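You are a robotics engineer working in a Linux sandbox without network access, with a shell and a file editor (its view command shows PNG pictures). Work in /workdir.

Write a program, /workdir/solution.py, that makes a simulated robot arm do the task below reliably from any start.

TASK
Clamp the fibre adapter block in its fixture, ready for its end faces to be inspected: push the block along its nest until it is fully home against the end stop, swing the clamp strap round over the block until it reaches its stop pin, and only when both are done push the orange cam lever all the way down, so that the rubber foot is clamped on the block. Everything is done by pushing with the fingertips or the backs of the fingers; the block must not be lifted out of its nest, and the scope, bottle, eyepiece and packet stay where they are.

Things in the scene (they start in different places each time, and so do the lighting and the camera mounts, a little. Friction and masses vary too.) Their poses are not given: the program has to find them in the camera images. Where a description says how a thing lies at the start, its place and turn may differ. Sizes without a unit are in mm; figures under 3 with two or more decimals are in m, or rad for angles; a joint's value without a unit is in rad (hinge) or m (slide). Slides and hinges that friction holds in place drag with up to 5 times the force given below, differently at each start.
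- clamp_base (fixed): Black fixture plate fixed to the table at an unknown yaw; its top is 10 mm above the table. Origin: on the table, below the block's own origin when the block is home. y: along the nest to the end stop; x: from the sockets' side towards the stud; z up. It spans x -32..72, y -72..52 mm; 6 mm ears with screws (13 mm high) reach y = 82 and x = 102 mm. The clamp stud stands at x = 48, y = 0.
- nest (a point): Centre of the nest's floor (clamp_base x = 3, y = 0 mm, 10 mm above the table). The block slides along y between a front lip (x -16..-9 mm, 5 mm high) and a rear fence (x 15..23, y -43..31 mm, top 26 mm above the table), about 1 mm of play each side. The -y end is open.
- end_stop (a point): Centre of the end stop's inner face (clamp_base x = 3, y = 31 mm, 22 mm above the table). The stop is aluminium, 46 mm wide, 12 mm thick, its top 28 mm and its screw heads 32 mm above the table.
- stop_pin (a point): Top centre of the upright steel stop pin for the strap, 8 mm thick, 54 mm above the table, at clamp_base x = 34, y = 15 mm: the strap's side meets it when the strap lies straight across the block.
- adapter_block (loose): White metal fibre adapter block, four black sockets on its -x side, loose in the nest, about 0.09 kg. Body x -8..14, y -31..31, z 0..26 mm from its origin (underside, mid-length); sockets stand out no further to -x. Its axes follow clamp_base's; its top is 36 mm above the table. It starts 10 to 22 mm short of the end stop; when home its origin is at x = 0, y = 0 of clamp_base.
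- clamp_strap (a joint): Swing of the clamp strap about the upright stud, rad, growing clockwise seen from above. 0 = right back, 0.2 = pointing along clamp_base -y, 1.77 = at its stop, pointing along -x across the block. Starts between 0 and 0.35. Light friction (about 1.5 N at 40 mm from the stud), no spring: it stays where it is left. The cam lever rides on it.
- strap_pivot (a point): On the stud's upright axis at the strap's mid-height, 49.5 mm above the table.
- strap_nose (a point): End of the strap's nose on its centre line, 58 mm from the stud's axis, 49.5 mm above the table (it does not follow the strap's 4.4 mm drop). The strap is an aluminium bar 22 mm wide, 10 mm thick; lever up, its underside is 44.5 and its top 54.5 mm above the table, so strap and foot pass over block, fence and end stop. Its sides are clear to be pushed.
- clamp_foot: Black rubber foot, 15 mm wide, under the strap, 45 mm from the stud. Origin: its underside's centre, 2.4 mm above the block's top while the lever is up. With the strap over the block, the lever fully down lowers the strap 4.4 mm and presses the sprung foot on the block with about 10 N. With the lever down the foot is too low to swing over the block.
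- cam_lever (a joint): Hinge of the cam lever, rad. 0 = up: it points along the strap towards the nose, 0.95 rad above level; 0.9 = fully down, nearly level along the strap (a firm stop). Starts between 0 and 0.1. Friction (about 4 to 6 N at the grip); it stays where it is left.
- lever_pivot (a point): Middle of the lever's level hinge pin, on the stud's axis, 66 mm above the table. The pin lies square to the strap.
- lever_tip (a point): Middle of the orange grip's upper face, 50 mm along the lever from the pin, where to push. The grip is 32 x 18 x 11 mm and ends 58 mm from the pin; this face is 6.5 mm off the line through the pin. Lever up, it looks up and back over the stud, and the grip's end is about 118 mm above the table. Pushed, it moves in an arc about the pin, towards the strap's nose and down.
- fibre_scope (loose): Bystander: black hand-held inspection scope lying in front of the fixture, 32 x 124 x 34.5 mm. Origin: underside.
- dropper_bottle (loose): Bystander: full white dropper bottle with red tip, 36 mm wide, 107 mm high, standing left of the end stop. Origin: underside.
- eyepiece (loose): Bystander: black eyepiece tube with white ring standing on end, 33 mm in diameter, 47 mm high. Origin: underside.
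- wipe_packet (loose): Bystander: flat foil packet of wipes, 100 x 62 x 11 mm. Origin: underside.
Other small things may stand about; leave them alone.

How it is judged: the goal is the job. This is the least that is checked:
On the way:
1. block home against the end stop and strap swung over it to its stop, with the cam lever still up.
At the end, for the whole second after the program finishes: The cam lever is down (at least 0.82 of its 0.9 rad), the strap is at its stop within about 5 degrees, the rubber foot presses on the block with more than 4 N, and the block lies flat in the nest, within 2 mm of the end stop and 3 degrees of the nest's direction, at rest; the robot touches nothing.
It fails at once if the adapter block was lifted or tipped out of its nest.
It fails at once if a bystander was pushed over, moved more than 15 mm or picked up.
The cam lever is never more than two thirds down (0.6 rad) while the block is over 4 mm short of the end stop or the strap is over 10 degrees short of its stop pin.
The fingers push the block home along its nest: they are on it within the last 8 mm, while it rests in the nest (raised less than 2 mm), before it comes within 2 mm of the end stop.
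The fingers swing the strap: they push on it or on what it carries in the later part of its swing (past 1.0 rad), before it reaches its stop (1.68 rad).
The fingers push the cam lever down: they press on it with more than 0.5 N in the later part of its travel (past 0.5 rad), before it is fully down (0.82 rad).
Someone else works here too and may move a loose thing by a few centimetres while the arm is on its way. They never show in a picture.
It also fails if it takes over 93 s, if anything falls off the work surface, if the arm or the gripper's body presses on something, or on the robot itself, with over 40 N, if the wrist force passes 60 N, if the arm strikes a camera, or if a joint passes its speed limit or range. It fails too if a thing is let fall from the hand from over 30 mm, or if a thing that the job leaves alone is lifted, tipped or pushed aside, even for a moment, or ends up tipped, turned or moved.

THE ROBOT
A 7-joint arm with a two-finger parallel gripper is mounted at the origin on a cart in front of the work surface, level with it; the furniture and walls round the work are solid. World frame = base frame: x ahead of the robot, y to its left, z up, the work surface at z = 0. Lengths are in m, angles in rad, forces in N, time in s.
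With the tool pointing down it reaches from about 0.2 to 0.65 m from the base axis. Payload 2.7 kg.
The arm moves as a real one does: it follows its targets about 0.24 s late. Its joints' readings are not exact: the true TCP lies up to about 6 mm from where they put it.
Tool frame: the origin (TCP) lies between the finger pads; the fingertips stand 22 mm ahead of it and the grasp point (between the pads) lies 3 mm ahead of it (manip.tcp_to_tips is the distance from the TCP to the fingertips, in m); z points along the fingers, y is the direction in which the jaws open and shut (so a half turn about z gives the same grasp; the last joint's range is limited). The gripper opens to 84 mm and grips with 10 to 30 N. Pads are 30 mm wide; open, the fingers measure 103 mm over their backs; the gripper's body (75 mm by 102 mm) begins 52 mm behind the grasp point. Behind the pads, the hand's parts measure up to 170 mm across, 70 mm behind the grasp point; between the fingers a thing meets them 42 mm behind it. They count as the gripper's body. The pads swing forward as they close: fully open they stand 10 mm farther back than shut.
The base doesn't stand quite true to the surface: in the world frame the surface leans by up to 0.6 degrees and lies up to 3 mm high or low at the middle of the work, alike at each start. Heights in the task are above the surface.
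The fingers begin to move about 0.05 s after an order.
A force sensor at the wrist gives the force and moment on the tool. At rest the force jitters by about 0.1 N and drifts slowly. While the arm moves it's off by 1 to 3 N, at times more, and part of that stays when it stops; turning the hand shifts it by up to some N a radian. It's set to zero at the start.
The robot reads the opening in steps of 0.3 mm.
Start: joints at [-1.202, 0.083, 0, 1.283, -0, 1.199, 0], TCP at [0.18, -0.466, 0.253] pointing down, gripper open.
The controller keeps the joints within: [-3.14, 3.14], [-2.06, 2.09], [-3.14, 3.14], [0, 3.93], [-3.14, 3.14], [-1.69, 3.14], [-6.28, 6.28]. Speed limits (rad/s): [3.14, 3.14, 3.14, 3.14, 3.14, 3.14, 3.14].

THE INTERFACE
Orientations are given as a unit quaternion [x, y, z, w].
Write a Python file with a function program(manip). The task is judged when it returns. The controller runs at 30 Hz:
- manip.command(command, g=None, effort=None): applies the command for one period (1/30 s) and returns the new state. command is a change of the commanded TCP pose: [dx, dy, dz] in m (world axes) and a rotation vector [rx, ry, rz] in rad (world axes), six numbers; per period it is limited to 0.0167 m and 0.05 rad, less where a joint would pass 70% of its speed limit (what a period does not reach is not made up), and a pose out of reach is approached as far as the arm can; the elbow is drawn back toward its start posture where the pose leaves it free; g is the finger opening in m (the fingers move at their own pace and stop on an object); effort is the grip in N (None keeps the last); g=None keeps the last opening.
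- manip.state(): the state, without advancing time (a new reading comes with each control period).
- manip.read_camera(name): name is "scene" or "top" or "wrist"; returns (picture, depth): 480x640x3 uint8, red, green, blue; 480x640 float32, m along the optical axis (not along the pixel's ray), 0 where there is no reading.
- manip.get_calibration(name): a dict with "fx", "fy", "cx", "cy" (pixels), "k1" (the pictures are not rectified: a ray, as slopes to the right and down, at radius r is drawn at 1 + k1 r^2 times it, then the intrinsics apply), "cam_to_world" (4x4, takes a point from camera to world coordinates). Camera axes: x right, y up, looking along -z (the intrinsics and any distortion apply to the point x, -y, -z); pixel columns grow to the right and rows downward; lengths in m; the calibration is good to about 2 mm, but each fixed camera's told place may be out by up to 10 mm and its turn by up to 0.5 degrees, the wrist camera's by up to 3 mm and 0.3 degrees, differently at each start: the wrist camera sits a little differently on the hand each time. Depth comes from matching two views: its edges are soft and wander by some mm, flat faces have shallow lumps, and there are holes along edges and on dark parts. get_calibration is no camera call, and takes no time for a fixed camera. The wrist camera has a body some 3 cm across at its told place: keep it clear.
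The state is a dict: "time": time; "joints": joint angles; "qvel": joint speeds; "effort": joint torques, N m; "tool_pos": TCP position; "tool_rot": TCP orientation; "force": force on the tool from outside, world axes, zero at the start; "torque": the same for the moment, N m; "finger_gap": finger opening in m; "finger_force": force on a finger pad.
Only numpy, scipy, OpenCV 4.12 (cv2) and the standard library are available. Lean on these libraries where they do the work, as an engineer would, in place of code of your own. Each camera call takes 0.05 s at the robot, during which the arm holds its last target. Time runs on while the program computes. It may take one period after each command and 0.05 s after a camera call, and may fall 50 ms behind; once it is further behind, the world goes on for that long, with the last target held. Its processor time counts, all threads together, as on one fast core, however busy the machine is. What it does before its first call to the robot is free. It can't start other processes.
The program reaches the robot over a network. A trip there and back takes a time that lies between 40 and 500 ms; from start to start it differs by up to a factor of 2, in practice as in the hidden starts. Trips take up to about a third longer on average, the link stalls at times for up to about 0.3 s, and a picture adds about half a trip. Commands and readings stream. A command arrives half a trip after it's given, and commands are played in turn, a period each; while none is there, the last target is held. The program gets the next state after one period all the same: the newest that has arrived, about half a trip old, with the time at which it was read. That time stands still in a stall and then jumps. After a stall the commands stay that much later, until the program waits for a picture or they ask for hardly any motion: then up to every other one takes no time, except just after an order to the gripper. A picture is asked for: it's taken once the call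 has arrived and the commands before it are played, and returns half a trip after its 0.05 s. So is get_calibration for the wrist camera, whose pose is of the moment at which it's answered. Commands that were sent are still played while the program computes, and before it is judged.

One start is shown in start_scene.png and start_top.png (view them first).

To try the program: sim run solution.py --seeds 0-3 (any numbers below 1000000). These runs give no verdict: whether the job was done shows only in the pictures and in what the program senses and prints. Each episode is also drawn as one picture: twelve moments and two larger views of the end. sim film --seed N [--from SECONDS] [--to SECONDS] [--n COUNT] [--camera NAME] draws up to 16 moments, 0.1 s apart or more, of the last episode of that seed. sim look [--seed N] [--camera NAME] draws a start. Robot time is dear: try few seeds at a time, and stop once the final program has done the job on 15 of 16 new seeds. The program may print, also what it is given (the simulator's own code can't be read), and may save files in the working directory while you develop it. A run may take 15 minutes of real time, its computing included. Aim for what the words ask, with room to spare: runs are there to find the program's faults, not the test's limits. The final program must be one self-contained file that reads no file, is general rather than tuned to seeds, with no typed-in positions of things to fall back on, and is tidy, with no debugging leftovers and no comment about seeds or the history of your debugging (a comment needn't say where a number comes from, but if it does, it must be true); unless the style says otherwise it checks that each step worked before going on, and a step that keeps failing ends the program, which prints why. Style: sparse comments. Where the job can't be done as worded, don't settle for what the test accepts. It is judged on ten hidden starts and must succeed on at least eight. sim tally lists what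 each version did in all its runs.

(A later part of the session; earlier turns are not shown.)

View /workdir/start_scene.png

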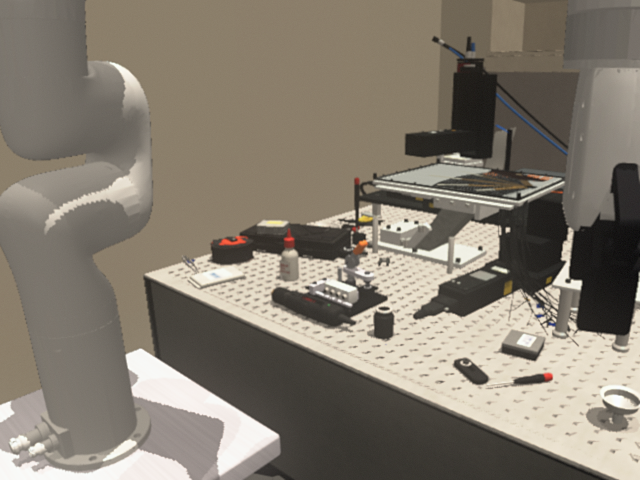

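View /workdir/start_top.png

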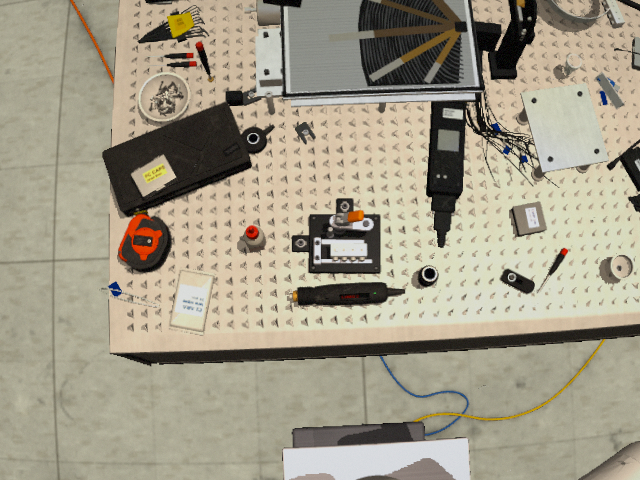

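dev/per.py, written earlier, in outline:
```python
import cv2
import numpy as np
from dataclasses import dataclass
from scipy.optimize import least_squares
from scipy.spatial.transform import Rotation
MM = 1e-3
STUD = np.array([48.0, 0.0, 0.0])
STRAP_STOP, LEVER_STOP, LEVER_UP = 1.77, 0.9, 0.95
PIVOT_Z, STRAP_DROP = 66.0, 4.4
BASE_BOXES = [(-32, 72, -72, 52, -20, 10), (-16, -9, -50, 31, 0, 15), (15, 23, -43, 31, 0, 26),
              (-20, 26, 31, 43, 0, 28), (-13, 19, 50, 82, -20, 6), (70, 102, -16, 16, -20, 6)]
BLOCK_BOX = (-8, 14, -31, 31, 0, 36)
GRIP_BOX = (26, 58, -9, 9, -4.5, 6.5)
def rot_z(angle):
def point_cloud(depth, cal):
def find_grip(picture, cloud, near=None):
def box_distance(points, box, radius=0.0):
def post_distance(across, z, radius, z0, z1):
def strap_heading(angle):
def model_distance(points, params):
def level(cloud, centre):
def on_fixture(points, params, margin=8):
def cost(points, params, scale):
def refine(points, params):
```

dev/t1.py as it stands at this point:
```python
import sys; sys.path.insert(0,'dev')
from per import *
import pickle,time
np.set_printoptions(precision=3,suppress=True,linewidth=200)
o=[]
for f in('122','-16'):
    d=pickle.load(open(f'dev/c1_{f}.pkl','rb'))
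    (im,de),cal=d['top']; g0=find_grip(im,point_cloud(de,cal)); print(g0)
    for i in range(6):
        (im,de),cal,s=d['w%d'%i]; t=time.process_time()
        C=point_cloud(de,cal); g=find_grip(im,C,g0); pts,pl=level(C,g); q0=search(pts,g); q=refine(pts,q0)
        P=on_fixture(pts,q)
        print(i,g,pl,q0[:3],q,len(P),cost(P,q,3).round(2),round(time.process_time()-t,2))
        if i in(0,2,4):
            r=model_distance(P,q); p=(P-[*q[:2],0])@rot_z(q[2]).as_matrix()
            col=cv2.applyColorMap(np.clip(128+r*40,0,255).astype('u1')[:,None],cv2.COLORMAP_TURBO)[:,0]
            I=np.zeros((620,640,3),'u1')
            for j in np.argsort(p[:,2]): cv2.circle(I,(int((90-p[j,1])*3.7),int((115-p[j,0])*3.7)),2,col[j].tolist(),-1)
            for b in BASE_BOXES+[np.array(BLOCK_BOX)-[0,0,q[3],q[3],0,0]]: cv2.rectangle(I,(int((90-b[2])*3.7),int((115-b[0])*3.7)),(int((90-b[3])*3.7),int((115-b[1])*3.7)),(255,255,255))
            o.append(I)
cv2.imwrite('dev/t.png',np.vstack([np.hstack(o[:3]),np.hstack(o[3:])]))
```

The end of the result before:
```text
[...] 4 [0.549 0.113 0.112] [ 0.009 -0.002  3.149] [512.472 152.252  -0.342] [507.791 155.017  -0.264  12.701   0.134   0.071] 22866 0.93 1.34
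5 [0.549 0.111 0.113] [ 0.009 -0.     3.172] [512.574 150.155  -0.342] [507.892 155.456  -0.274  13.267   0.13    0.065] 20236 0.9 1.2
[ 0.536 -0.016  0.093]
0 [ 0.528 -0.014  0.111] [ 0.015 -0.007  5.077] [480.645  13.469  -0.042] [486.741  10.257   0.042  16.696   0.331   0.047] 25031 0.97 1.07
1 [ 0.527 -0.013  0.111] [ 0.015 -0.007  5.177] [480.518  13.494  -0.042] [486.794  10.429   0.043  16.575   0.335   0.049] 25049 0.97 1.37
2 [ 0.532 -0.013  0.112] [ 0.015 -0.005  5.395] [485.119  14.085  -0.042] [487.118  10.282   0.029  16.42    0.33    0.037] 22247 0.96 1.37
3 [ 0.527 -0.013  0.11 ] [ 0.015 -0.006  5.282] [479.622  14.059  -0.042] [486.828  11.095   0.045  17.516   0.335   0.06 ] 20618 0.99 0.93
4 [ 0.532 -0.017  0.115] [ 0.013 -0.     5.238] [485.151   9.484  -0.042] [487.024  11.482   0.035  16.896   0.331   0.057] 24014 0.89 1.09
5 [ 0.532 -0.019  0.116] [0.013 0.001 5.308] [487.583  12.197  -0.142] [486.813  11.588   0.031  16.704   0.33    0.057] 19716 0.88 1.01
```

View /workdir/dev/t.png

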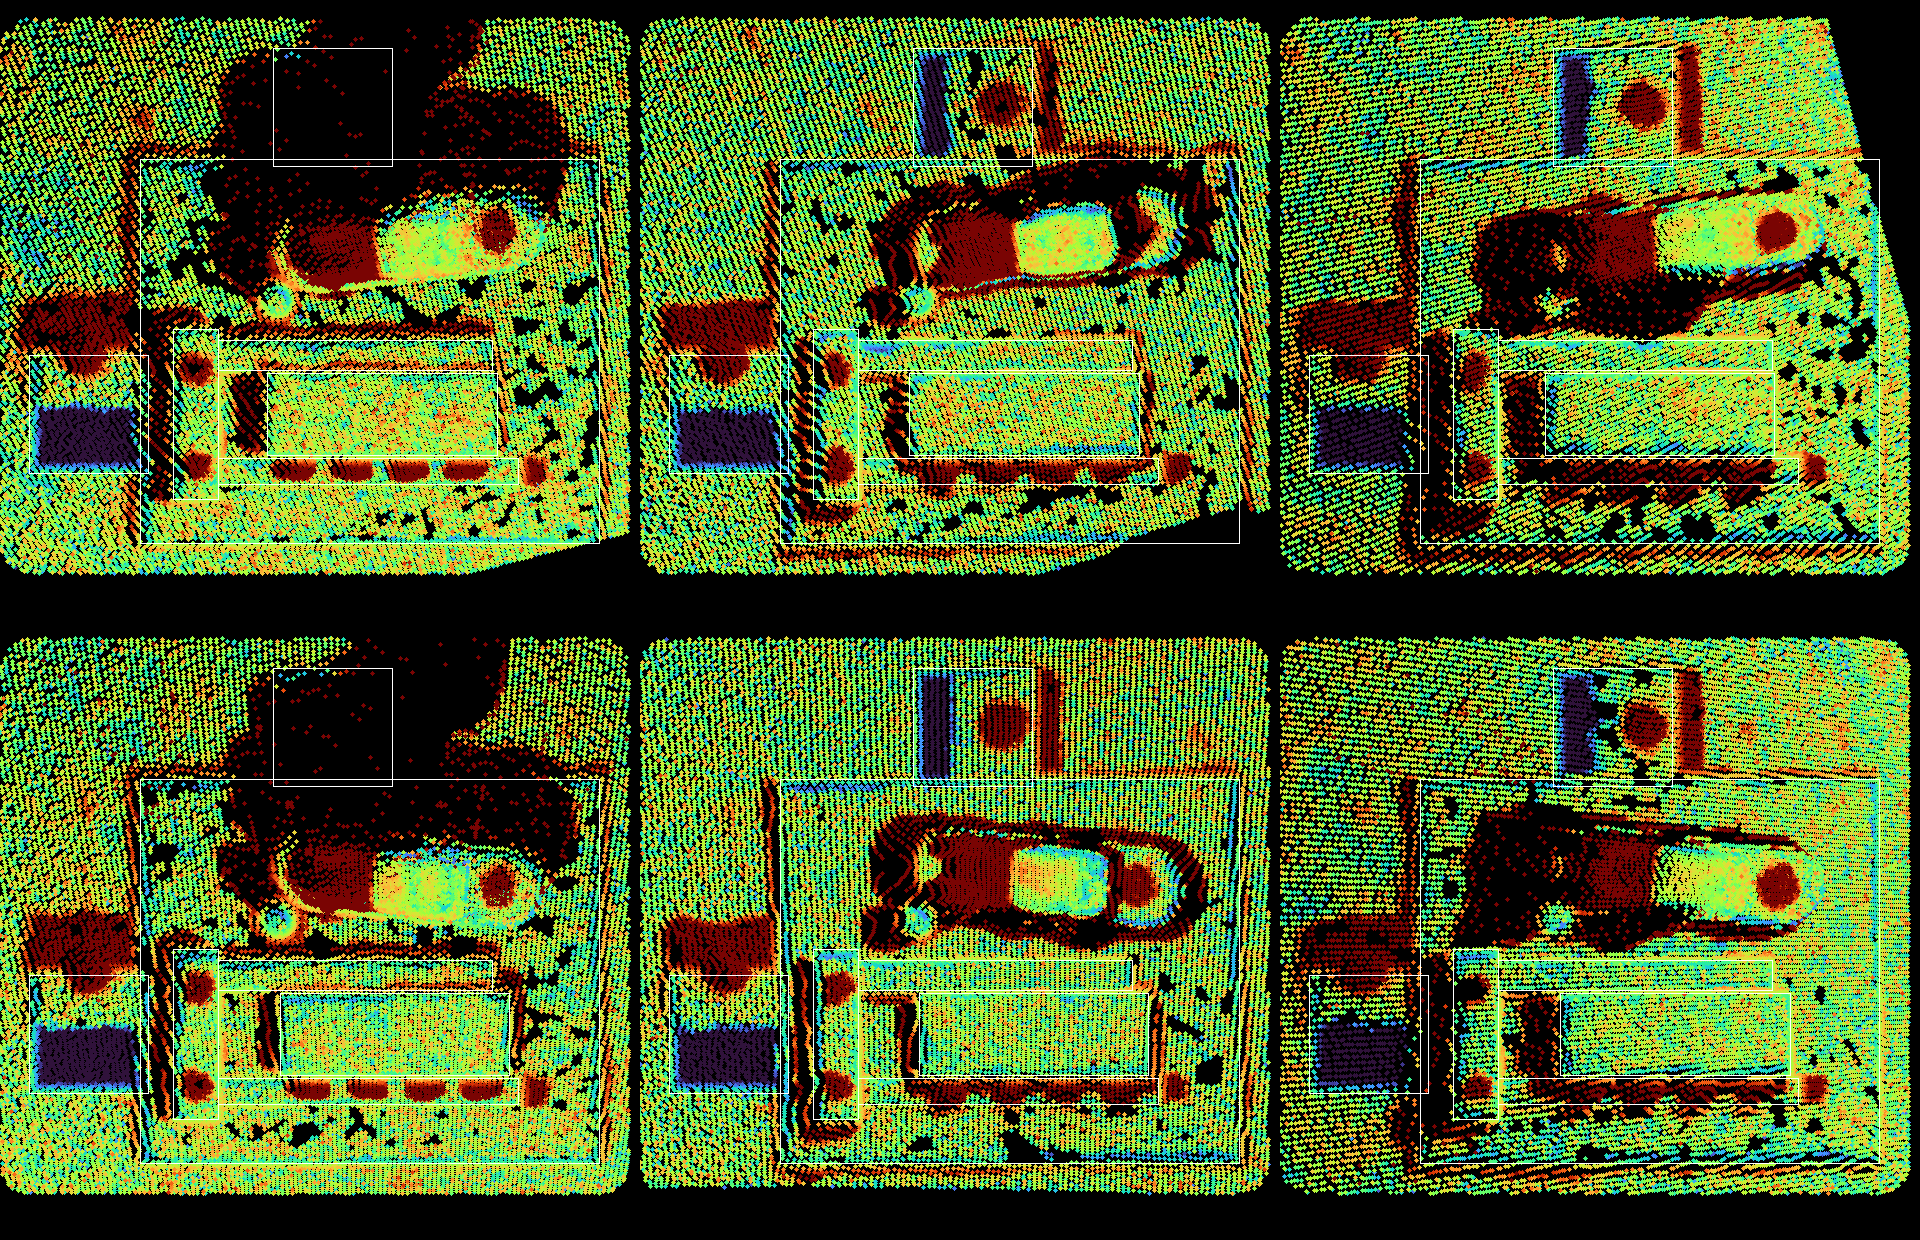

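```bash
cd /workdir; cat > dev/per.py <<'E'
"""Clamp the fibre adapter block: push it home, swing the strap over it, press the cam lever down.

The fixture is found by fitting a solid model to wrist-camera depth. All pushes are made with the
shut fingers and planned in the fixture's frame (clamp_base), in mm.
"""
from dataclasses import dataclass, replace

import cv2
import numpy as np
from scipy.optimize import least_squares
from scipy.spatial.transform import Rotation

MM = 1e-3
RATE = 30

STUD = np.array([48.0, 0.0, 0.0])
STRAP_STOP, STRAP_HALF_WIDTH, STRAP_DROP = 1.77, 11.0, 4.4
LEVER_STOP, LEVER_RISE, PIVOT_Z = 0.9, 0.95, 66.0
BLOCK_HALF_LENGTH, BLOCK_TOP = 31.0, 36.0
# Boxes are (x0, x1, y0, y1, z0, z1): plate, lip, fence, end stop and the two ears.
BASE_BOXES = [(-32, 72, -72, 52, -20, 10), (-16, -9, -57, 31, 0, 15), (15, 23, -43, 31, 0, 26),
              (-20, 26, 31, 43, 0, 28), (3, 35, 50, 82, -20, 6), (70, 102, -24, 8, -20, 6)]
BLOCK_BOX = (-8, 14, -BLOCK_HALF_LENGTH, BLOCK_HALF_LENGTH, 0, BLOCK_TOP)
GRIP_BOX = (26, 58, -9, 9, -4.5, 6.5)
FIXTURE_BOX = (-38, 106, -100, 86, -10, 130)


class StepFailed(Exception):
    pass


def turn(axis, angle):
    return Rotation.from_euler(axis, angle)


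def strap_turn(angle):
    """Rotation from strap axes (x towards the nose) to fixture axes."""
    return turn("z", -np.pi / 2 - (angle - 0.2))


@dataclass
class Frame:
    """A frame in the world (origin in m) whose own coordinates are in mm."""
    origin: np.ndarray
    rot: Rotation

    def to_world(self, points):
        return self.origin + self.rot.apply(np.asarray(points, float) * MM)

    def to_local(self, points):
        return (points - self.origin) @ self.rot.as_matrix() / MM


@dataclass
class Fixture:
    frame: Frame
    gap: float
    strap: float
    lever: float

    def __str__(self):
        return f"block {self.gap:.1f} mm short, strap at {self.strap:.2f} rad, lever at {self.lever:.2f} rad"


# ---------------------------------------------------------------- perception

def point_cloud(depth, cal):
    """World point of every pixel, NaN where there is no reading."""
    rows, cols = np.nonzero(depth > 0)
    matrix = np.array([[cal["fx"], 0, cal["cx"]], [0, cal["fy"], cal["cy"]], [0, 0, 1]])
    pixels = np.column_stack([cols, rows]).astype(float)[:, None]
    rays = cv2.undistortPoints(pixels, matrix, np.array([cal["k1"], 0, 0, 0]))[:, 0]
    local = np.column_stack([rays[:, 0], -rays[:, 1], -np.ones(len(rays))]) * depth[rows, cols, None]
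    pose = np.asarray(cal["cam_to_world"])
    cloud = np.full(depth.shape + (3,), np.nan)
    cloud[rows, cols] = local @ pose[:3, :3].T + pose[:3, 3]
    return cloud


def without_smear(depth):
    """Drop the readings that stereo matching smears across depth edges."""
    kernel = np.ones((3, 3), np.uint8)
    spread = cv2.dilate(depth, kernel) - cv2.erode(np.where(depth > 0, depth, 9).astype(np.float32), kernel)
    return np.where(spread < 0.005, depth, 0)


def find_grip(picture, cloud, near=None):
    """Centre of the largest orange patch at the height of the raised lever, or None."""
    hue, saturation, value = cv2.split(cv2.cvtColor(picture, cv2.COLOR_RGB2HSV))
    mask = (hue >= 8) & (hue <= 18) & (saturation > 200) & (value > 40)
    mask &= (cloud[..., 2] > 0.055) & (cloud[..., 2] < 0.135)
    if near is not None:
        mask &= np.linalg.norm(cloud[..., :2] - near[:2], axis=2) < 0.06
    count, labels, stats, _ = cv2.connectedComponentsWithStats(mask.astype(np.uint8))
    areas = stats[1:, cv2.CC_STAT_AREA]
    if count < 2 or areas.max() < 25:
        return None
    return np.median(cloud[labels == 1 + areas.argmax()], axis=0)


def table_frame(points, centre):
    """Frame lying in the table's surface, below centre."""
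    low = points[np.abs(points[:, 2]) < 0.02][::10]
    if len(low) < 200:
        raise StepFailed("the table is not in view")
    design = np.column_stack([low[:, :2] - centre[:2], np.ones(len(low))])
    start = [0, 0, np.percentile(low[:, 2], 30)]
    slope_x, slope_y, height = least_squares(lambda c: (design @ c - low[:, 2]) / MM, start,
                                             loss="cauchy", f_scale=0.7).x
    return Frame(np.array([centre[0], centre[1], height]), Rotation.from_rotvec([slope_y, -slope_x, 0]))


def outline_distance(excess):
    return np.linalg.norm(np.maximum(excess, 0), axis=0) + np.minimum(excess.max(axis=0), 0)


def box_distance(points, box, radius=0.0):
    low, high = np.reshape(box, (3, 2)).T[..., None]
    return outline_distance(np.maximum(low - points, points - high) + radius) - radius


def post_distance(x, y, z, radius, bottom, top):
    return outline_distance(np.array([np.hypot(x, y) - radius, np.maximum(bottom - z, z - top)]))


def in_base(points, params):
    return turn("z", -params[2]).as_matrix() @ (points - [params[0], params[1], 0]).T


def model_distance(params, points):
    """Signed distance of table-frame points from the model (x, y, yaw, gap, strap, lever)."""
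    gap, strap, lever = params[3:]
    base = in_base(points, params)
    bar = strap_turn(strap).as_matrix().T @ (base - STUD[:, None])
    grip = turn("y", LEVER_RISE - lever).as_matrix() @ (bar - [[0], [0], [PIVOT_Z]])
    drop = STRAP_DROP * np.clip(lever / LEVER_STOP, 0, 1)
    return np.min([base[2], *(box_distance(base, box) for box in BASE_BOXES),
                   box_distance(base + [[0], [gap], [0]], BLOCK_BOX),
                   box_distance(grip, GRIP_BOX, radius=3),
                   post_distance(base[0] - 34, base[1] - 15, base[2], 4, 0, 54),
                   post_distance(bar[0] - np.clip(bar[0], -3, 47), bar[1], bar[2] + drop,
                                 STRAP_HALF_WIDTH, 44.5, 54.5)], axis=0)


def best_guess(guesses, points):
    return np.array(min(guesses, key=lambda q: np.minimum(np.abs(model_distance(q, points)), 8).mean()))


def thinned(points, count):
    return points[::len(points) // count + 1]


def fit_fixture(cloud, centre, known=None):
    """Fit the model, starting from a known fixture or else from the lever's grip at centre."""
    points = cloud.reshape(-1, 3)
    points = points[np.linalg.norm(points[:, :2] - centre[:2], axis=1) < 0.16]
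    table = table_frame(points, centre)
    points = table.to_local(points)
    raised = thinned(points[(points[:, 2] > 7) & (np.linalg.norm(points[:, :2], axis=1) < 100)], 800)
    if len(raised) < 200:
        raise StepFailed("the fixture is not in view")
    if known is None:
        params = best_guess([[*-turn("z", yaw).apply(STUD + [0, -25, 0])[:2], yaw, 16, 0.2, 0.05]
                             for yaw in np.arange(-np.pi, np.pi, 0.1)], raised)
    else:
        yaw = (table.rot.inv() * known.frame.rot).as_euler("zyx")[0]
        params = np.array([*table.to_local(known.frame.origin)[:2], yaw, known.gap, known.strap, known.lever])
        for index, values in ((4, np.arange(0, 1.8, 0.11)), (5, np.arange(0, 1, 0.1)), (3, np.arange(0, 60, 4))):
            params = best_guess([np.r_[params[:index], v, params[index + 1:]] for v in values], raised)
    points = points[box_distance(in_base(points, params), FIXTURE_BOX) < 0]
    for scale, count in ((3.0, 3000), (1.0, 12000)):
        params = least_squares(model_distance, params, args=(thinned(points, count),), loss="cauchy", f_scale=scale,
                               x_scale=[1, 1, 0.02, 1, 0.02, 0.02], ftol=1e-4, max_nfev=15).x
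    near = points[box_distance(in_base(points, params), (-32, 72, -72, 52, 7, 130)) < 0]
    share = np.mean(np.abs(model_distance(params, thinned(near, 4000))) < 2.5)
    if share < 0.7:
        raise StepFailed(f"the fixture's model explains only {share:.0%} of the points on it")
    frame = Frame(table.to_world([params[0], params[1], 0]), table.rot * turn("z", params[2]))
    return Fixture(frame, *params[3:])
E
cat > dev/t1.py <<'E'
import sys; sys.path.insert(0,'dev')
src=open('dev/per.py').read().replace("    if share <","    print(round(share,2),end=' ')\n    if share <"); exec(src)
import pickle,time
np.set_printoptions(precision=2,suppress=True,linewidth=200)
for f in('122','-16'):
    d=pickle.load(open(f'dev/c1_{f}.pkl','rb'))
    (im,de),cal=d['top']; g0=find_grip(im,point_cloud(de,cal)); print(g0); F=None
    for i in (4,0,1,2,3,5):
        (im,de),cal,s=d['w%d'%i]; t=time.process_time()
        C=point_cloud(without_smear(de),cal)
        F=fit_fixture(C,find_grip(im,C,g0)) if F is None else fit_fixture(C,F.frame.to_world([20,0,0]),F)
        print(i,F.frame.origin*1e3,F.frame.rot.as_euler('zyx',degrees=True),F,round(time.process_time()-t,2))
E
OMP_NUM_THREADS=1 python3 dev/t1.py
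(cat dev/per.py; sed -n '/^class Arm/,$p' dev/lib.py | sed 's/R\.from/Rotation.from/g'; cat <<'E'
import pickle
def program(m):
    a=Arm(m); d={}
    (im,de),cal=m.read_camera('top'),m.get_calibration('top'); g0=find_grip(im,point_cloud(de,cal))
    a.move([.33,-.15,.28],down(np.radians(-85)),v=.35,w=1.2,g=0)
    a.move([g0[0]-.03,g0[1]+.05,.17],down(-np.pi/2)); a.wait(.7)
    (im,de),cal=m.read_camera('wrist'),m.get_calibration('wrist'); d['v0']=(im,de,cal); C=point_cloud(without_smear(de),cal)
    F=fit_fixture(C,find_grip(im,C,g0)); print(F,F.frame.origin)
    def go(tip,r,**k):
        r=F.frame.rot*r; a.move(F.frame.to_world(tip)-r.apply([0,0,.022]),r,**k)
    go([55,0,145],down(np.pi),w=1.2); a.wait(.7)
    (im,de),cal=m.read_camera('wrist'),m.get_calibration('wrist'); d['v1']=(im,de,cal); C=point_cloud(without_smear(de),cal)
    F=fit_fixture(C,F.frame.to_world([20,0,0]),F); print(F,F.frame.origin)
    def probe(dr,dist,v,fmax):
        a.wait(1.2); f0=a.s['force']; dr=F.frame.rot.apply(dr); i0=len(a.log)
        for i in range(int(dist/v*30)):
            a.step(a.p+dr*v/30*MM,a.r)
            if np.linalg.norm(a.s['force']-f0)>fmax: break
        a.wait(2)
        for p,s in a.log[i0:][-110::4]:
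            tip=lambda p:F.frame.to_local(p+a.r.apply([0,0,.022])).round(2)
            print(round(s['time'],2),tip(p),tip(s['tool_pos']),F.frame.rot.inv().apply(s['force']-f0).round(1))
    r=turn('x',np.radians(30))*down(np.pi)
    go([-8,-F.gap-15,140],r); go([-8,-F.gap-15,47],r,v=.1)
    probe([0,0,-1],14,3,4)
    go([-8,-F.gap-15,55],r)
    r=turn('y',np.radians(-12))*down(np.pi)
    go([-8,-F.gap-47,55],r);go([-5,-F.gap-47,24],r,v=.05)
    go([-5,-44,24],r,v=.02); probe([0,1,0],12,3,4)
    go([-5,-55,24],r,v=.03); go([-8,-55,140],r)
    go([55,0,145],down(np.pi)); a.wait(.7)
    (im,de),cal=m.read_camera('wrist'),m.get_calibration('wrist'); d['v2']=(im,de,cal); C=point_cloud(without_smear(de),cal)
    F=fit_fixture(C,F.frame.to_world([20,0,0]),F); print(F,F.frame.origin)
    pickle.dump(d,open('/workdir/dev/c2_%d.pkl'%(g0[1]*1000),'wb'))
E
) > dev/cap2.py; sim run dev/cap2.py --seeds 3
```

```text
[0.55 0.12 0.1 ]
0.95 4 [507.86 154.98   2.68] [-14.33  -0.51  -0.1 ] block 14.0 mm short, strap at 0.13 rad, lever at 0.08 rad 0.22
0.91 0 [511.42 152.31   2.39] [-14.66  -0.8   -0.1 ] block 12.3 mm short, strap at 0.07 rad, lever at 0.08 rad 0.19
0.91 1 [511.51 152.38   2.48] [-14.44  -0.8   -0.05] block 14.7 mm short, strap at 0.08 rad, lever at 0.08 rad 0.18
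0.94 2 [510.66 152.99   1.85] [-14.72  -0.82  -0.01] block 14.9 mm short, strap at 0.07 rad, lever at 0.08 rad 0.19
0.9 3 [511.61 152.58   2.6 ] [-14.36  -0.84  -0.01] block 13.4 mm short, strap at 0.09 rad, lever at 0.08 rad 0.18
0.97 5 [507.84 155.28   2.73] [-14.47  -0.52  -0.03] block 13.0 mm short, strap at 0.14 rad, lever at 0.08 rad 0.23
[ 0.54 -0.02  0.09]
0.96 4 [487.14  11.43   4.56] [ 2.33 -0.77  0.01] block 16.9 mm short, strap at 0.35 rad, lever at 0.06 rad 0.32
0.91 0 [486.82  10.08   4.27] [ 2.44 -0.88 -0.41] block 18.7 mm short, strap at 0.29 rad, lever at 0.06 rad 0.24
0.9 1 [486.91  10.31   4.35] [ 2.53 -0.89 -0.39] block 18.2 mm short, strap at 0.29 rad, lever at 0.06 rad 0.16
0.94 2 [486.72  10.43   4.53] [ 2.32 -0.89 -0.32] block 18.9 mm short, strap at 0.34 rad, lever at 0.05 rad 0.2
0.89 3 [486.97  11.3    4.53] [ 2.54 -0.87 -0.36] block 19.6 mm short, strap at 0.30 rad, lever at 0.07 rad 0.16
0.98 5 [486.84  11.42   4.62] [ 2.56 -0.81  0.01] block 16.7 mm short, strap at 0.24 rad, lever at 0.07 rad 0.21
seed 3: ran (31.71 s, 0.62 s of it while the program computed)
  peaks (forces smoothed over 0.04 s; joint_speed as a share of its limit): {'wrist_N': 14.05, 'joint_speed': 0.37}
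  printed:
    block 16.8 mm short, strap at 0.25 rad, lever at 0.06 rad [0.4868756  0.0112689  0.00437685]
    block 19.9 mm short, strap at 0.29 rad, lever at 0.06 rad [0.48709573 0.01088696 0.00452254]
    14.78 [ -8.   -34.92  39.2 ] [ -8.03 -34.9   40.85] [-0.1 -0.1  0.1]
    14.92 [ -8.   -34.92  38.8 ] [ -8.   -34.93  40.47] [-0.2 -0.3  0. ]
    14.93 [ -8.   -34.92  38.4 ] [ -8.02 -34.92  40.41] [-0.1 -0.   0.4]
    15.18 [ -8.   -34.92  38.  ] [ -8.01 -34.89  39.66] [0.2 0.2 0.4]
    15.32 [ -8.   -34.92  37.6 ] [ -8.01 -34.91  39.34] [0.  0.1 0.1]
    15.44 [ -8.   -34.92  37.2 ] [ -8.03 -34.92  39.14] [-0.1 -0.2  0.1]
    15.58 [ -8.   -34.92  36.8 ] [ -8.01 -34.9   38.84] [0.1 0.3 0.2]
    15.72 [ -8.   -34.92  36.4 ] [ -8.01 -34.92  38.48] [ 0.4 -0.1  0.2]
    15.84 [ -8.   -34.92  36.  ] [ -8.02 -34.92  38.12] [ 0.3 -0.   0.2]
    15.98 [ -8.   -34.92  35.6 ] [ -8.   -34.91  37.72] [ 0.5 -0.5  0.3]
    16.12 [ -8.   -34.92  35.2 ] [ -8.  -34.9  37.3] [ 0.2 -0.2  0.8]
    16.24 [ -8.   -34.92  34.8 ] [ -7.93 -34.96  37.12] [-0.  -0.1  2.4]
    16.37 [ -8.   -34.92  34.4 ] [ -7.78 -34.99  37.02] [-0.7 -0.2  3.8]
    16.52 [ -8.   -34.92  34.3 ] [ -7.6  -35.03  36.88] [-1.2 -0.3  5.4]
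    16.63 [ -8.   -34.92  34.3 ] [ -7.44 -35.05  36.8 ] [-1.5 -0.2  7. ]
    16.77 [ -8.   -34.92  34.3 ] [ -7.29 -35.08  36.7 ] [-1.9 -0.3  8.5]
    16.91 [ -8.   -34.92  34.3 ] [ -7.21 -35.11  36.59] [-3.1 -0.3 10.8]
    17.03 [ -8.   -34.92  34.3 ] [ -7.18 -35.11  36.51] [-4.1 -0.5 12.6]
    17.18 [ -8.   -34.92  34.3 ] [ -7.16 -35.11  36.49] [-4.5 -0.4 13.1]
    17.3 [ -8.   -34.92  34.3 ] [ -7.15 -35.15  36.48] [-4.7 -0.6 13.5]
    17.45 [ -8.   -34.92  34.3 ] [ -7.16 -35.15  36.45] [-4.6 -0.7 13.3]
    17.57 [ -8.   -34.92  34.3 ] [ -7.16 -35.15  36.47] [-4.7 -0.5 13.4]
    17.73 [ -8.   -34.92  34.3 ] [ -7.16 -35.13  36.47] [-4.7 -0.7 13.4]
    17.82 [ -8.   -34.92  34.3 ] [ -7.18 -35.15  36.45] [-4.8 -0.5 13.5]
    17.98 [ -8.   -34.92  34.3 ] [ -7.15 -35.16  36.48] [-4.8 -0.6 13.4]
    18.12 [ -8.   -34.92  34.3 ] [ -7.15 -35.12  36.48] [-5.  -0.7 13.5]
    18.26 [ -8.   -34.92  34.3 ] [ -7.15 -35.16  36.47] [-4.8 -0.5 13.4]
    18.35 [ -8.   -34.92  34.3 ] [ -7.17 -35.13  36.45] [-4.8 -0.4 13.7]
    23.61 [ -5.  -43.9  24. ] [ -5.05 -44.76  24.04] [ 0.1 -0.2  0. ]
    23.73 [ -5.  -43.5  24. ] [ -5.04 -44.75  24.06] [0.  0.1 0.3]
    23.83 [ -5.  -43.1  24. ] [ -5.04 -44.76  24.05] [0.  0.1 0.1]
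    24.02 [ -5.  -42.7  24. ] [ -5.03 -44.75  24.05] [ 0.1 -0.   0.2]
    24.14 [ -5.  -42.3  24. ] [ -5.02 -44.67  24.07] [-0.  -0.7 -0. ]
    24.27 [ -5.  -41.9  24. ] [ -5.03 -44.58  24.09] [-0.4 -1.1  0. ]
    24.42 [ -5.  -41.5  24. ] [ -5.03 -44.46  24.11] [-0.4 -2.1  0.1]
    24.55 [ -5.  -41.1  24. ] [ -5.05 -44.39  24.12] [-0.5 -2.8  0.3]
    24.68 [ -5.  -40.7  24. ] [ -5.06 -44.27  24.16] [-0.5 -3.8  0.5]
    24.81 [ -5.  -40.5  24. ] [ -5.04 -44.17  24.2 ] [-0.8 -4.4  0.6]
    24.95 [ -5.  -40.5  24. ] [ -5.03 -44.08  24.24] [-0.7 -5.2  0.8]
    25.06 [ -5.  -40.5  24. ] [ -5.04 -43.98  24.25] [-0.9 -5.5  0.8]
    25.2 [ -5.  -40.5  24. ] [ -5.03 -43.91  24.31] [-1.1 -6.4  1. ]
    25.34 [ -5.  -40.5  24. ] [ -5.06 -43.88  24.27] [-1.2 -6.6  0.9]
    25.48 [ -5.  -40.5  24. ] [ -5.03 -43.87  24.33] [-1.1 -7.   1. ]
    25.61 [ -5.  -40.5  24. ] [ -5.02 -43.85  24.34] [-1.2 -6.8  1. ]
    25.74 [ -5.  -40.5  24. ] [ -5.05 -43.88  24.32] [-1.1 -6.6  1. ]
    25.85 [ -5.  -40.5  24. ] [ -5.04 -43.88  24.32] [-1.1 -6.9  1. ]
    26.02 [ -5.  -40.5  24. ] [ -5.04 -43.86  24.32] [-0.9 -6.7  0.8]
    26.16 [ -5.  -40.5  24. ] [ -5.05 -43.91  24.32] [-1.  -6.8  0.9]
    26.28 [ -5.  -40.5  24. ] [ -5.05 -43.87  24.32] [-1.1 -6.8  0.9]
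    26.42 [ -5.  -40.5  24. ] [ -5.04 -43.87  24.32] [-1.  -6.7  0.6]
    26.56 [ -5.  -40.5  24. ] [ -5.04 -43.88  24.32] [-1.2 -6.7  0.8]
    26.66 [ -5.  -40.5  24. ] [ -5.04 -43.85  24.32] [-1.1 -6.7  1.2]
    block -1.9 mm short, strap at 0.30 rad, lever at 0.05 rad [0.48717752 0.01030566 0.00455948]
seed 3 drawn, picture: /workdir/pics/film_5_3.png
1 run
```

```bash
cd /workdir; sim film --seed 3 --from 17 --to 26.5 --n 4 --camera wrist; python3 - <<'E'
import sys; sys.path.insert(0,'dev')
from per import *
import pickle
np.set_printoptions(precision=2,suppress=True,linewidth=200)
d=pickle.load(open('dev/c2_-16.pkl','rb')); F=None;o=[]
for k in d:
    im,de,cal=d[k]; C=point_cloud(de,cal)
    F=fit_fixture(C,find_grip(im,C)) if F is None else fit_fixture(C,F.frame.to_world([20,0,0]),F)
    print(F.frame.origin*1e3,F.frame.rot.as_euler('zyx',degrees=True),F); o.append(im[...,::-1])
    P=F.frame.to_local(C.reshape(-1,3)); m=(abs(P[:,0]-3)<7)&(P[:,2]>32)&(P[:,2]<40)&(P[:,1]>-80)&(P[:,1]<33); print(np.percentile(P[m,1],[1,10,50,90,99]))
cv2.imwrite('dev/t.png',np.hstack(o))
E
```

View /workdir/dev/t.png

```text
picture: /workdir/pics/part_0_3.png
[487.06  11.45   4.44] [ 2.62 -0.75 -0.1 ] block 16.9 mm short, strap at 0.30 rad, lever at 0.07 rad
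[-47.71 -43.39 -21.08   5.02  11.99]
[487.2   10.64   4.54] [ 2.44 -0.91 -0.35] block 17.3 mm short, strap at 0.29 rad, lever at 0.06 rad
[-46.67 -41.19 -17.46   6.23  11.73]
[487.34  10.61   4.57] [ 2.47 -0.87 -0.35] block 0.5 mm short, strap at 0.31 rad, lever at 0.06 rad
[-29.83 -24.25  -0.06  24.5   30.35]
```

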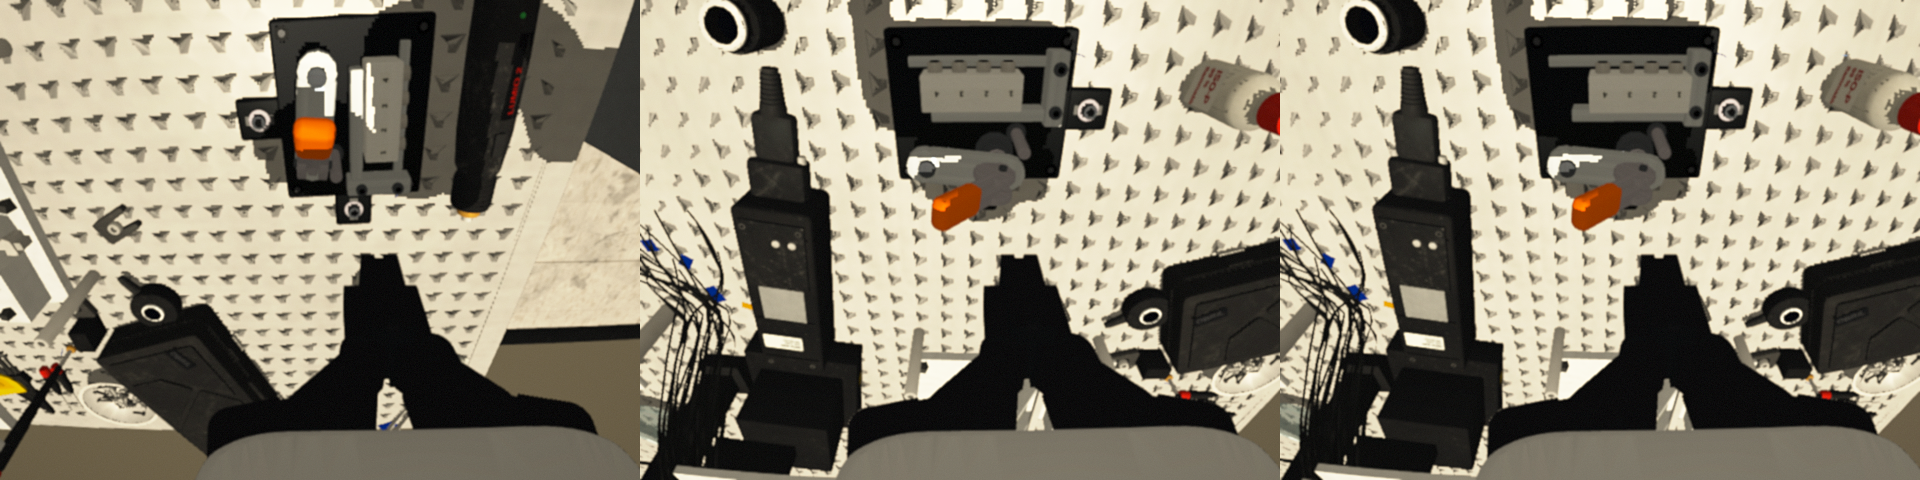

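```bash
cd /workdir; python3 - <<'E'
s=open('dev/cap2.py').read()
s=s.replace('point_cloud(without_smear(de),cal)','point_cloud(de,cal)')
i=s.index('    def probe'); 
s=s[:i]+'''    def probe(name,dr,dist,v=5,fmax=2.5):
        a.wait(.5); f0=a.s['force']; dr=F.frame.rot.apply(dr); i0=len(a.log)
        for i in range(int(dist/v*30)):
            a.step(a.p+dr*v/30*MM,a.r)
            if -(a.s['force']-f0)@dr>fmax: break
        a.wait(.7)
        L=[(F.frame.to_local(s['tool_pos']+a.r.apply([0,0,.022])),F.frame.rot.inv().apply(s['force']-f0),-(s['force']-f0)@dr) for p,s in a.log[i0:]]
        k=[j for j,l in enumerate(L) if l[2]<1.2][-1]
        print(name,round(a.s['time'],1),L[k][0].round(1),L[-1][0].round(1),L[-1][1].round(1))
    tx=lambda d:turn('x',np.radians(d))*down(np.pi); ty=lambda d:turn('y',np.radians(-d))*down(np.pi)
    r=ty(12)
    go([-5,-F.gap-50,140],r); go([-5,-F.gap-50,22],r,v=.12); go([-5,-49,22],r,v=.03)
    for z in (22,26,30,34):
        go([-5,-49,z],r,v=.03); probe('side%d'%z,[0,1,0],16); go([-5,-49,z],r,v=.03)
    go([-10,-49,50],r,v=.05)
    for n,r,x,y in(('vert',tx(0),-11,-10),('x15',tx(15),-11,-15),('x30',tx(30),-11,-20),('y25',ty(25),15,-10),('y12',ty(12),0,-10)):
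        go([min(x,-10),y,50],r,v=.05); go([x,y,46],r,v=.05); probe(n,[0,0,-1],14,v=3.5,fmax=1.5); go([min(x,-10),y,50],r,v=.05)
'''
open('dev/cap3.py','w').write(s)
E
sim run dev/cap3.py --seeds 2-3
```

```text
seed 2: ran (59.23 s, 0.53 s of it while the program computed)
  peaks (forces smoothed over 0.04 s; joint_speed as a share of its limit): {'wrist_N': 21.17, 'joint_speed': 0.63}
  printed:
    block 13.3 mm short, strap at 0.11 rad, lever at 0.08 rad [0.50767703 0.15523925 0.0025118 ]
    block 13.7 mm short, strap at 0.08 rad, lever at 0.09 rad [0.51166199 0.15187396 0.00258457]
    side22 15.6 [ -4.9 -45.6  22. ] [ -4.3 -45.1  22. ] [-2.  -8.3  5.8]
    side26 18.9 [ -5.  -45.4  26. ] [ -4.6 -44.8  25.8] [-3.  -8.9  6. ]
    side30 23.2 [ -5.1 -40.3  30. ] [ -4.8 -39.5  29.7] [-3.7 -8.4  6.3]
    side34 28.1 [ -5.  -39.1  33.9] [ -4.8 -38.1  33.6] [-3.8 -9.2  6.4]
    vert 35.5 [-11.1 -10.   36.1] [-10.9  -9.9  36. ] [-8.9 -4.6 14.7]
    x15 41.0 [-11.  -15.   37.7] [-10.7 -15.   37. ] [-10.   -6.4  16.7]
    x30 46.1 [-11.  -20.   39.2] [-10.7 -20.   38.4] [-9.9 -7.2 16.4]
    y25 51.5 [ 15.  -10.   42.1] [15.4 -9.8 41.3] [-8.9 -5.4 14. ]
    y12 57.0 [ -0.  -10.   38.3] [ 0.6 -9.9 37.8] [-6.8 -4.5 13.5]
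seed 3: ran (62.83 s, 0.23 s of it while the program computed)
  peaks (forces smoothed over 0.04 s; joint_speed as a share of its limit): {'wrist_N': 16.87, 'joint_speed': 0.36}
  printed:
    block 17.2 mm short, strap at 0.29 rad, lever at 0.06 rad [0.48709054 0.01150825 0.00441319]
    block 17.6 mm short, strap at 0.29 rad, lever at 0.07 rad [0.48702964 0.01080591 0.00453413]
    side22 14.5 [ -4.9 -44.8  22.1] [ -4.8 -44.2  22.5] [ 0.2 -7.3  0.4]
    side26 18.8 [ -4.8 -41.2  26.3] [ -4.7 -39.4  26.5] [-0.4 -7.4  0.6]
    side30 23.7 [ -5. -39.  30.] [ -4.8 -38.   30.4] [-0.1 -8.   0.9]
    side34 29.1 [ -4.9 -35.8  34.2] [ -4.7 -33.7  34.4] [-0.3 -2.   1.4]
    vert 37.0 [-11.  -10.   34.3] [-10.   -9.9  34. ] [-3.8  0.6 10.6]
    x15 43.0 [-11.  -15.   35.7] [-10.5 -15.1  35.1] [-5.3 -0.5 10.6]
    x30 48.5 [-11.  -20.   37.2] [-10.8 -20.2  36.6] [-5.5 -1.  10.1]
    y25 54.5 [ 15.  -10.   40.2] [ 15.4 -10.   39.4] [-10.6   0.1  13.8]
    y12 60.7 [ -0.  -10.   36.1] [  1.5 -10.1  35.7] [-1.6  0.1  7.6]
seed 2 drawn, picture: /workdir/pics/film_7_2.png
seed 3 drawn, picture: /workdir/pics/film_7_3.png
2 run
```

```bash
cd /workdir; python3 - <<'E'
import re
s=open('dev/per.py').read()
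a=s.index('def without_smear'); b=s.index('def find_grip'); s=s[:a]+s[b:]
s=s.replace('''FIXTURE_BOX = (-38, 106, -100, 86, -10, 130)
''','''FIXTURE_BOX = (-38, 106, -100, 86, -10, 130)

# Half sizes of the shut fingertips, along tool x and y.
TIP_HALF_WIDTH, TIP_HALF_THICKNESS = 14.5, 6.3
TRAVEL_Z = 145.0
# What the camera must show for a step to count as done.
HOME_GAP, STRAP_DONE, LEVER_DONE = 1.5, 1.71, 0.85
ATTEMPTS = 3
TIME_LIMIT = 93.0
''')
s+='''

# ---------------------------------------------------------------- motion

def hand(yaw=180.0, lean_x=0.0, lean_y=0.0):
    """Tool pointing down, camera side at yaw, wrist leaning towards -x and -y (degrees)."""
    return Rotation.from_euler("xzxy", [180, yaw, lean_y, -lean_x], degrees=True)


class Arm:
    """Moves the middle of the fingertips through points of self.frame."""

    def __init__(self, manip):
        self.manip = manip
        self.frame = Frame(np.zeros(3), Rotation.identity())
        self.reach = np.array([0, 0, manip.tcp_to_tips])
        self.state = manip.state()
        self.forces = [self.state["force"]]
        self.zero = np.zeros(3)
        self.target, self.target_rot = self.measured()

    def measured(self):
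        return np.array(self.state["tool_pos"]), Rotation.from_quat(self.state["tool_rot"])

    def tip(self):
        """Commanded fingertip position."""
        return self.frame.to_local(self.target + self.target_rot.apply(self.reach))

    def force(self):
        """Force that the fingers exert, in frame axes."""
        return self.frame.rot.inv().apply(self.zero - np.median(self.forces[-3:], axis=0))

    def step(self, tip=None, rot=None):
        rot = self.target_rot if rot is None else rot
        pos = self.target if tip is None else self.frame.to_world(tip) - rot.apply(self.reach)
        change = np.r_[pos - self.target, (rot * self.target_rot.inv()).as_rotvec()]
        self.state = self.manip.command(change, g=0.0, effort=30.0)
        self.forces.append(self.state["force"])
        self.target, self.target_rot = pos, rot

    def hold(self, seconds):
        for _ in range(round(seconds * RATE)):
            self.step()

    def move(self, tip, rot=None, speed=150.0):
        start, start_rot = self.tip(), self.target_rot
        shift = np.asarray(tip, float) - start
        swing = np.zeros(3) if rot is None else (self.frame.rot * rot * start_rot.inv()).as_rotvec()
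        seconds = 1.5 * max(np.linalg.norm(shift) / speed, np.linalg.norm(swing) / 1.1, 0.2)
        for t in np.linspace(0, 1, int(seconds * RATE) + 2)[1:]:
            share = t * t * (3 - 2 * t)
            self.step(start + share * shift, Rotation.from_rotvec(share * swing) * start_rot)

    def arrived(self):
        pos, rot = self.measured()
        return np.linalg.norm(pos - self.target) < 0.4 * MM and (rot * self.target_rot.inv()).magnitude() < 0.003

    def settle(self):
        """Wait until the arm stands at its target, making up motion the controller left out; zero the force."""
        tip, rot = self.tip(), self.frame.rot.inv() * self.target_rot
        for _ in range(2):
            for _ in range(2 * RATE):
                self.step()
                if self.arrived():
                    self.hold(0.1)
                    self.zero = np.median(self.forces[-3:], axis=0)
                    return
            if np.linalg.norm(self.force()) > 8:
                raise StepFailed("the hand ran into something")
            self.target, self.target_rot = self.measured()
            self.move(tip, rot, speed=60)
        raise StepFailed("the arm cannot reach its target")

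    def trace(self, points, speed, limit, along=None):
        """Follow a polyline; stop and return True if the force (or its part along a direction) passes limit."""
        points = np.vstack([self.tip(), points])
        length = np.r_[0, np.cumsum(np.linalg.norm(np.diff(points, axis=0), axis=1))]
        for s in np.linspace(0, length[-1], int(length[-1] / speed * RATE) + 2)[1:]:
            self.step([np.interp(s, length, column) for column in points.T])
            if (np.linalg.norm(self.force()) if along is None else self.force() @ along) > limit:
                return True
        return False

    def drag(self, along):
        """Largest force along a direction while the arm catches up with its target."""
        forces = []
        for _ in range(RATE):
            self.step()
            forces.append(self.force() @ along)
        return max(forces)

    def rise(self):
        self.move([*self.tip()[:2], TRAVEL_Z])

    def view(self, camera):
        picture, depth = self.manip.read_camera(camera)
        return picture, point_cloud(depth, self.manip.get_calibration(camera))


# ---------------------------------------------------------------- looking

def retried(action):
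    for attempt in range(ATTEMPTS):
        try:
            return action()
        except StepFailed:
            if attempt == ATTEMPTS - 1:
                raise


def spot_grip(arm, camera, near=None):
    picture, cloud = arm.view(camera)
    grip = find_grip(picture, cloud, near)
    if grip is None:
        raise StepFailed(f"the {camera} camera does not show the raised orange lever")
    return grip, cloud


def look(arm, known):
    """Measure block, strap and lever from above the fixture."""
    arm.move([55, 0, TRAVEL_Z], hand())
    arm.settle()
    centre = known.frame.to_world([20, 0, 0])
    return retried(lambda: fit_fixture(arm.view("wrist")[1], centre, known))


def locate(arm):
    """Find the fixture and make it the arm's frame."""
    grip, _ = retried(lambda: spot_grip(arm, "top"))
    above = np.r_[grip[:2] / MM + [-30, 50], TRAVEL_Z]
    arm.move([*(arm.tip()[:2] + above[:2]) / 2, 250], hand(yaw=-80), speed=400)
    arm.move(above, hand(yaw=-90), speed=350)
    arm.settle()

    def first_fit():
        centre, cloud = spot_grip(arm, "wrist", grip)
        return fit_fixture(cloud, centre)

    first, first_rot = retried(first_fit), arm.target_rot
    arm.frame = first.frame
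    second = look(arm, first)

    # The camera's mounting error turns with the hand, so two views a quarter turn apart reveal it.
    before, after = first_rot.as_matrix()[:2, :2], arm.target_rot.as_matrix()[:2, :2]
    error = after @ np.linalg.solve(before - after, (first.frame.origin - second.frame.origin)[:2])
    if np.linalg.norm(error) > 8 * MM:
        raise StepFailed("two views of the fixture disagree")
    arm.frame = replace(second.frame, origin=second.frame.origin - np.r_[error, 0])
    return second


# ---------------------------------------------------------------- the three pushes

def lower_to(arm, tip, rot, slow_from):
    """Bring the fingertips down to a free spot; False if they met something on the way."""
    arm.move([tip[0], tip[1], TRAVEL_Z], rot)
    arm.move([tip[0], tip[1], slow_from])
    arm.settle()
    if arm.trace([tip], speed=15, limit=6):
        return False
    arm.settle()
    return True


def push_block(arm, seen):
    # The lean keeps the hand clear of the raised lever; the tips pass above the lip, beside the fence.
    forward = np.array([0.0, 1.0, 0.0])
    home = np.array([-5.0, -BLOCK_HALF_LENGTH - TIP_HALF_THICKNESS, 25.0])
    start = home - (seen.gap + 7) * forward
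    if lower_to(arm, start, hand(lean_x=12, lean_y=20), slow_from=BLOCK_TOP + 9):
        if not arm.trace([home - 3 * forward], speed=12, limit=6, along=forward):
            arm.trace([home + 9 * forward], speed=4, limit=5, along=forward)
        arm.move(arm.tip() - 13 * forward, speed=40)
    arm.rise()


def swing_strap(arm, seen):
    # One corner of the fingertips pushes the strap's side. Late in the swing it slides out past the nose,
    # so that the flat of the finger takes over and the hand stays clear of the lever.
    def tip_at(angle):
        radius = np.interp(angle, [1.0, STRAP_STOP], [43, 58])
        corner = STUD + strap_turn(angle).apply([radius, STRAP_HALF_WIDTH, 0])
        return corner + [TIP_HALF_WIDTH, -5.2, 45.5]

    forward = np.array([0.0, 1.0, 0.0])
    start = min(seen.strap, STRAP_STOP) - 0.2
    if lower_to(arm, tip_at(start), hand(lean_y=35), slow_from=63):
        if not arm.trace([tip_at(a) for a in np.linspace(start, STRAP_STOP - 0.08, 30)], speed=22, limit=20):
            limit = max(arm.drag(forward), 0) + 5
            arm.trace([tip_at(STRAP_STOP) + 13 * forward], speed=4.5, limit=limit, along=forward)
        arm.move(arm.tip() - 17 * forward, speed=40)
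    arm.rise()


def press_lever(arm, seen):
    # The fingertips' leading edge follows the grip's arc, drifting sideways to hold the strap on its pin.
    rot = hand(lean_x=12)
    edge = rot.apply([TIP_HALF_WIDTH, 0, 0])

    def tip_at(angle):
        face = turn("y", angle - LEVER_RISE).apply([48, 0, GRIP_BOX[5]]) + [0, 0, PIVOT_Z]
        drift = np.interp(angle, [0, LEVER_STOP], [-1, 1])
        return STUD + strap_turn(STRAP_STOP).apply(face) - edge + [0, drift, 0]

    down = np.array([0.0, 0.0, -1.0])
    start = seen.lever - 0.18
    if lower_to(arm, tip_at(start), rot, slow_from=tip_at(start)[2] + 3):
        if not arm.trace([tip_at(a) for a in np.linspace(start, LEVER_STOP - 0.1, 20)], speed=9, limit=42):
            limit = min(arm.drag(down) + 8, 42)
            arm.trace([tip_at(LEVER_STOP), tip_at(LEVER_STOP) + 12 * down], speed=2.2, limit=limit, along=down)
        arm.move(arm.tip() - 15 * down, speed=40)
    arm.rise()


def next_push(seen):
    """The push that is due, or None when the block is clamped."""
    if seen.lever > 0.5:
        if seen.gap > 2.0 or seen.strap < STRAP_STOP - 0.085:
            raise StepFailed(f"the lever is down but block or strap is out of place ({seen})")
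    elif seen.gap > HOME_GAP:
        return push_block
    elif seen.strap < STRAP_DONE:
        return swing_strap
    return press_lever if seen.lever < LEVER_DONE else None


def program(manip):
    arm = Arm(manip)
    done = []
    try:
        seen = locate(arm)
        print(f"found: {seen}")
        while push := next_push(seen):
            if done.count(push) == ATTEMPTS:
                raise StepFailed(f"{push.__name__} did not work in {ATTEMPTS} tries")
            if arm.state["time"] > TIME_LIMIT - 15:
                raise StepFailed(f"no time left for {push.__name__}")
            push(arm, seen)
            done.append(push)
            seen = look(arm, seen)
            print(f"after {push.__name__}: {seen}")
        print("the block is clamped")
    except StepFailed as failure:
        print(f"stopped: {failure}")
'''
open('solution.py','w').write(s)
E
cat > dev/hook.py <<'E'

import pickle, time as _t
_program=program
def program(manip):
    D={'log':[],'views':[],'ev':[]}
    st,vw,tr,dg=Arm.step,Arm.view,Arm.trace,Arm.drag
    def step(s,*a,**k):
        st(s,*a,**k); p,r=s.measured(); D['arm']=s
        D['log'].append(np.r_[s.state['time'],s.tip(),s.frame.to_local(p+r.apply(s.reach)),s.force(),s.state['joints']])
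    def view(s,c):
        im,de=s.manip.read_camera(c); cal=s.manip.get_calibration(c); D['views'].append((c,im,de,cal)); return im,point_cloud(de,cal)
    def trace(s,pts,speed,limit,along=None):
        r=tr(s,pts,speed,limit,along); l=D['log'][-1]; D['ev'].append(len(D['log']))
        print(f"   t={l[0]:.1f} v={speed} lim={limit:.1f} {r} cmd",l[1:4].round(1),'meas',l[4:7].round(1),'F',l[7:10].round(1)); return r
    Arm.step,Arm.view,Arm.trace=step,view,trace
    _program(manip)
    a=D.pop('arm'); D['frame']=(a.frame.origin,a.frame.rot.as_matrix())
    print('frame',(a.frame.origin*1e3).round(1),a.frame.rot.as_euler('zyx',degrees=True).round(1))
    pickle.dump(D,open('/workdir/dev/r_%.0f_%.0f.pkl'%tuple(a.frame.origin[:2]*1e3),'wb'))
E
cat solution.py dev/hook.py > dev/run.py; sim run dev/run.py --seeds 1-3
```

```text
seed 1: stopped at 0.52 s: the program stopped with an error, or used up its computing time (0.52 s)
  peaks (forces smoothed over 0.04 s; joint_speed as a share of its limit): {'wrist_N': 0.01, 'joint_speed': 0.0}
  printed:
    Traceback (most recent call last):
      File "/workdir/dev/run.py", line 440, in program
        _program(manip)
        ~~~~~~~~^^^^^^^
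      File "/workdir/dev/run.py", line 411, in program
        seen = locate(arm)
      File "/workdir/dev/run.py", line 311, in locate
        arm.move([*(arm.tip()[:2] + above[:2]) / 2, 250], hand(yaw=-80), speed=400)
                                                          ~~~~^^^^^^^^^
      File "/workdir/dev/run.py", line 187, in hand
        return Rotation.from_euler("xzxy", [180, yaw, lean_y, -lean_x], degrees=True)
               ~~~~~~~~~~~~~~~~~~~^^^^^^^^^^^^^^^^^^^^^^^^^^^^^^^^^^^^^^^^^^^^^^^^^^^
      File "scipy/spatial/transform/_rotation.pyx", line 1413, in scipy.spatial.transform._rotation.Rotation.from_euler
    ValueError: Expected axis specification to be a non-empty string of upto 3 characters, got xzxy
seed 2: stopped at 0.45 s: the program stopped with an error, or used up its computing time (0.45 s)
  peaks (forces smoothed over 0.04 s; joint_speed as a share of its limit): {'wrist_N': 0.01, 'joint_speed': 0.0}
  printed:
    Traceback (most recent call last):
      File "/workdir/dev/run.py", line 440, in program
        _program(manip)
        ~~~~~~~~^^^^^^^
      File "/workdir/dev/run.py", line 411, in program
        seen = locate(arm)
      File "/workdir/dev/run.py", line 311, in locate
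        arm.move([*(arm.tip()[:2] + above[:2]) / 2, 250], hand(yaw=-80), speed=400)
                                                          ~~~~^^^^^^^^^
      File "/workdir/dev/run.py", line 187, in hand
        return Rotation.from_euler("xzxy", [180, yaw, lean_y, -lean_x], degrees=True)
               ~~~~~~~~~~~~~~~~~~~^^^^^^^^^^^^^^^^^^^^^^^^^^^^^^^^^^^^^^^^^^^^^^^^^^^
      File "scipy/spatial/transform/_rotation.pyx", line 1413, in scipy.spatial.transform._rotation.Rotation.from_euler
    ValueError: Expected axis specification to be a non-empty string of upto 3 characters, got xzxy
seed 3: stopped at 0.43 s: the program stopped with an error, or used up its computing time (0.43 s)
  peaks (forces smoothed over 0.04 s; joint_speed as a share of its limit): {'wrist_N': 0.01, 'joint_speed': 0.0}
  printed:
    Traceback (most recent call last):
      File "/workdir/dev/run.py", line 440, in program
        _program(manip)
        ~~~~~~~~^^^^^^^
      File "/workdir/dev/run.py", line 411, in program
        seen = locate(arm)
      File "/workdir/dev/run.py", line 311, in locate
        arm.move([*(arm.tip()[:2] + above[:2]) / 2, 250], hand(yaw=-80), speed=400)
                                                          ~~~~^^^^^^^^^
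      File "/workdir/dev/run.py", line 187, in hand
        return Rotation.from_euler("xzxy", [180, yaw, lean_y, -lean_x], degrees=True)
               ~~~~~~~~~~~~~~~~~~~^^^^^^^^^^^^^^^^^^^^^^^^^^^^^^^^^^^^^^^^^^^^^^^^^^^
      File "scipy/spatial/transform/_rotation.pyx", line 1413, in scipy.spatial.transform._rotation.Rotation.from_euler
    ValueError: Expected axis specification to be a non-empty string of upto 3 characters, got xzxy
3 run
```

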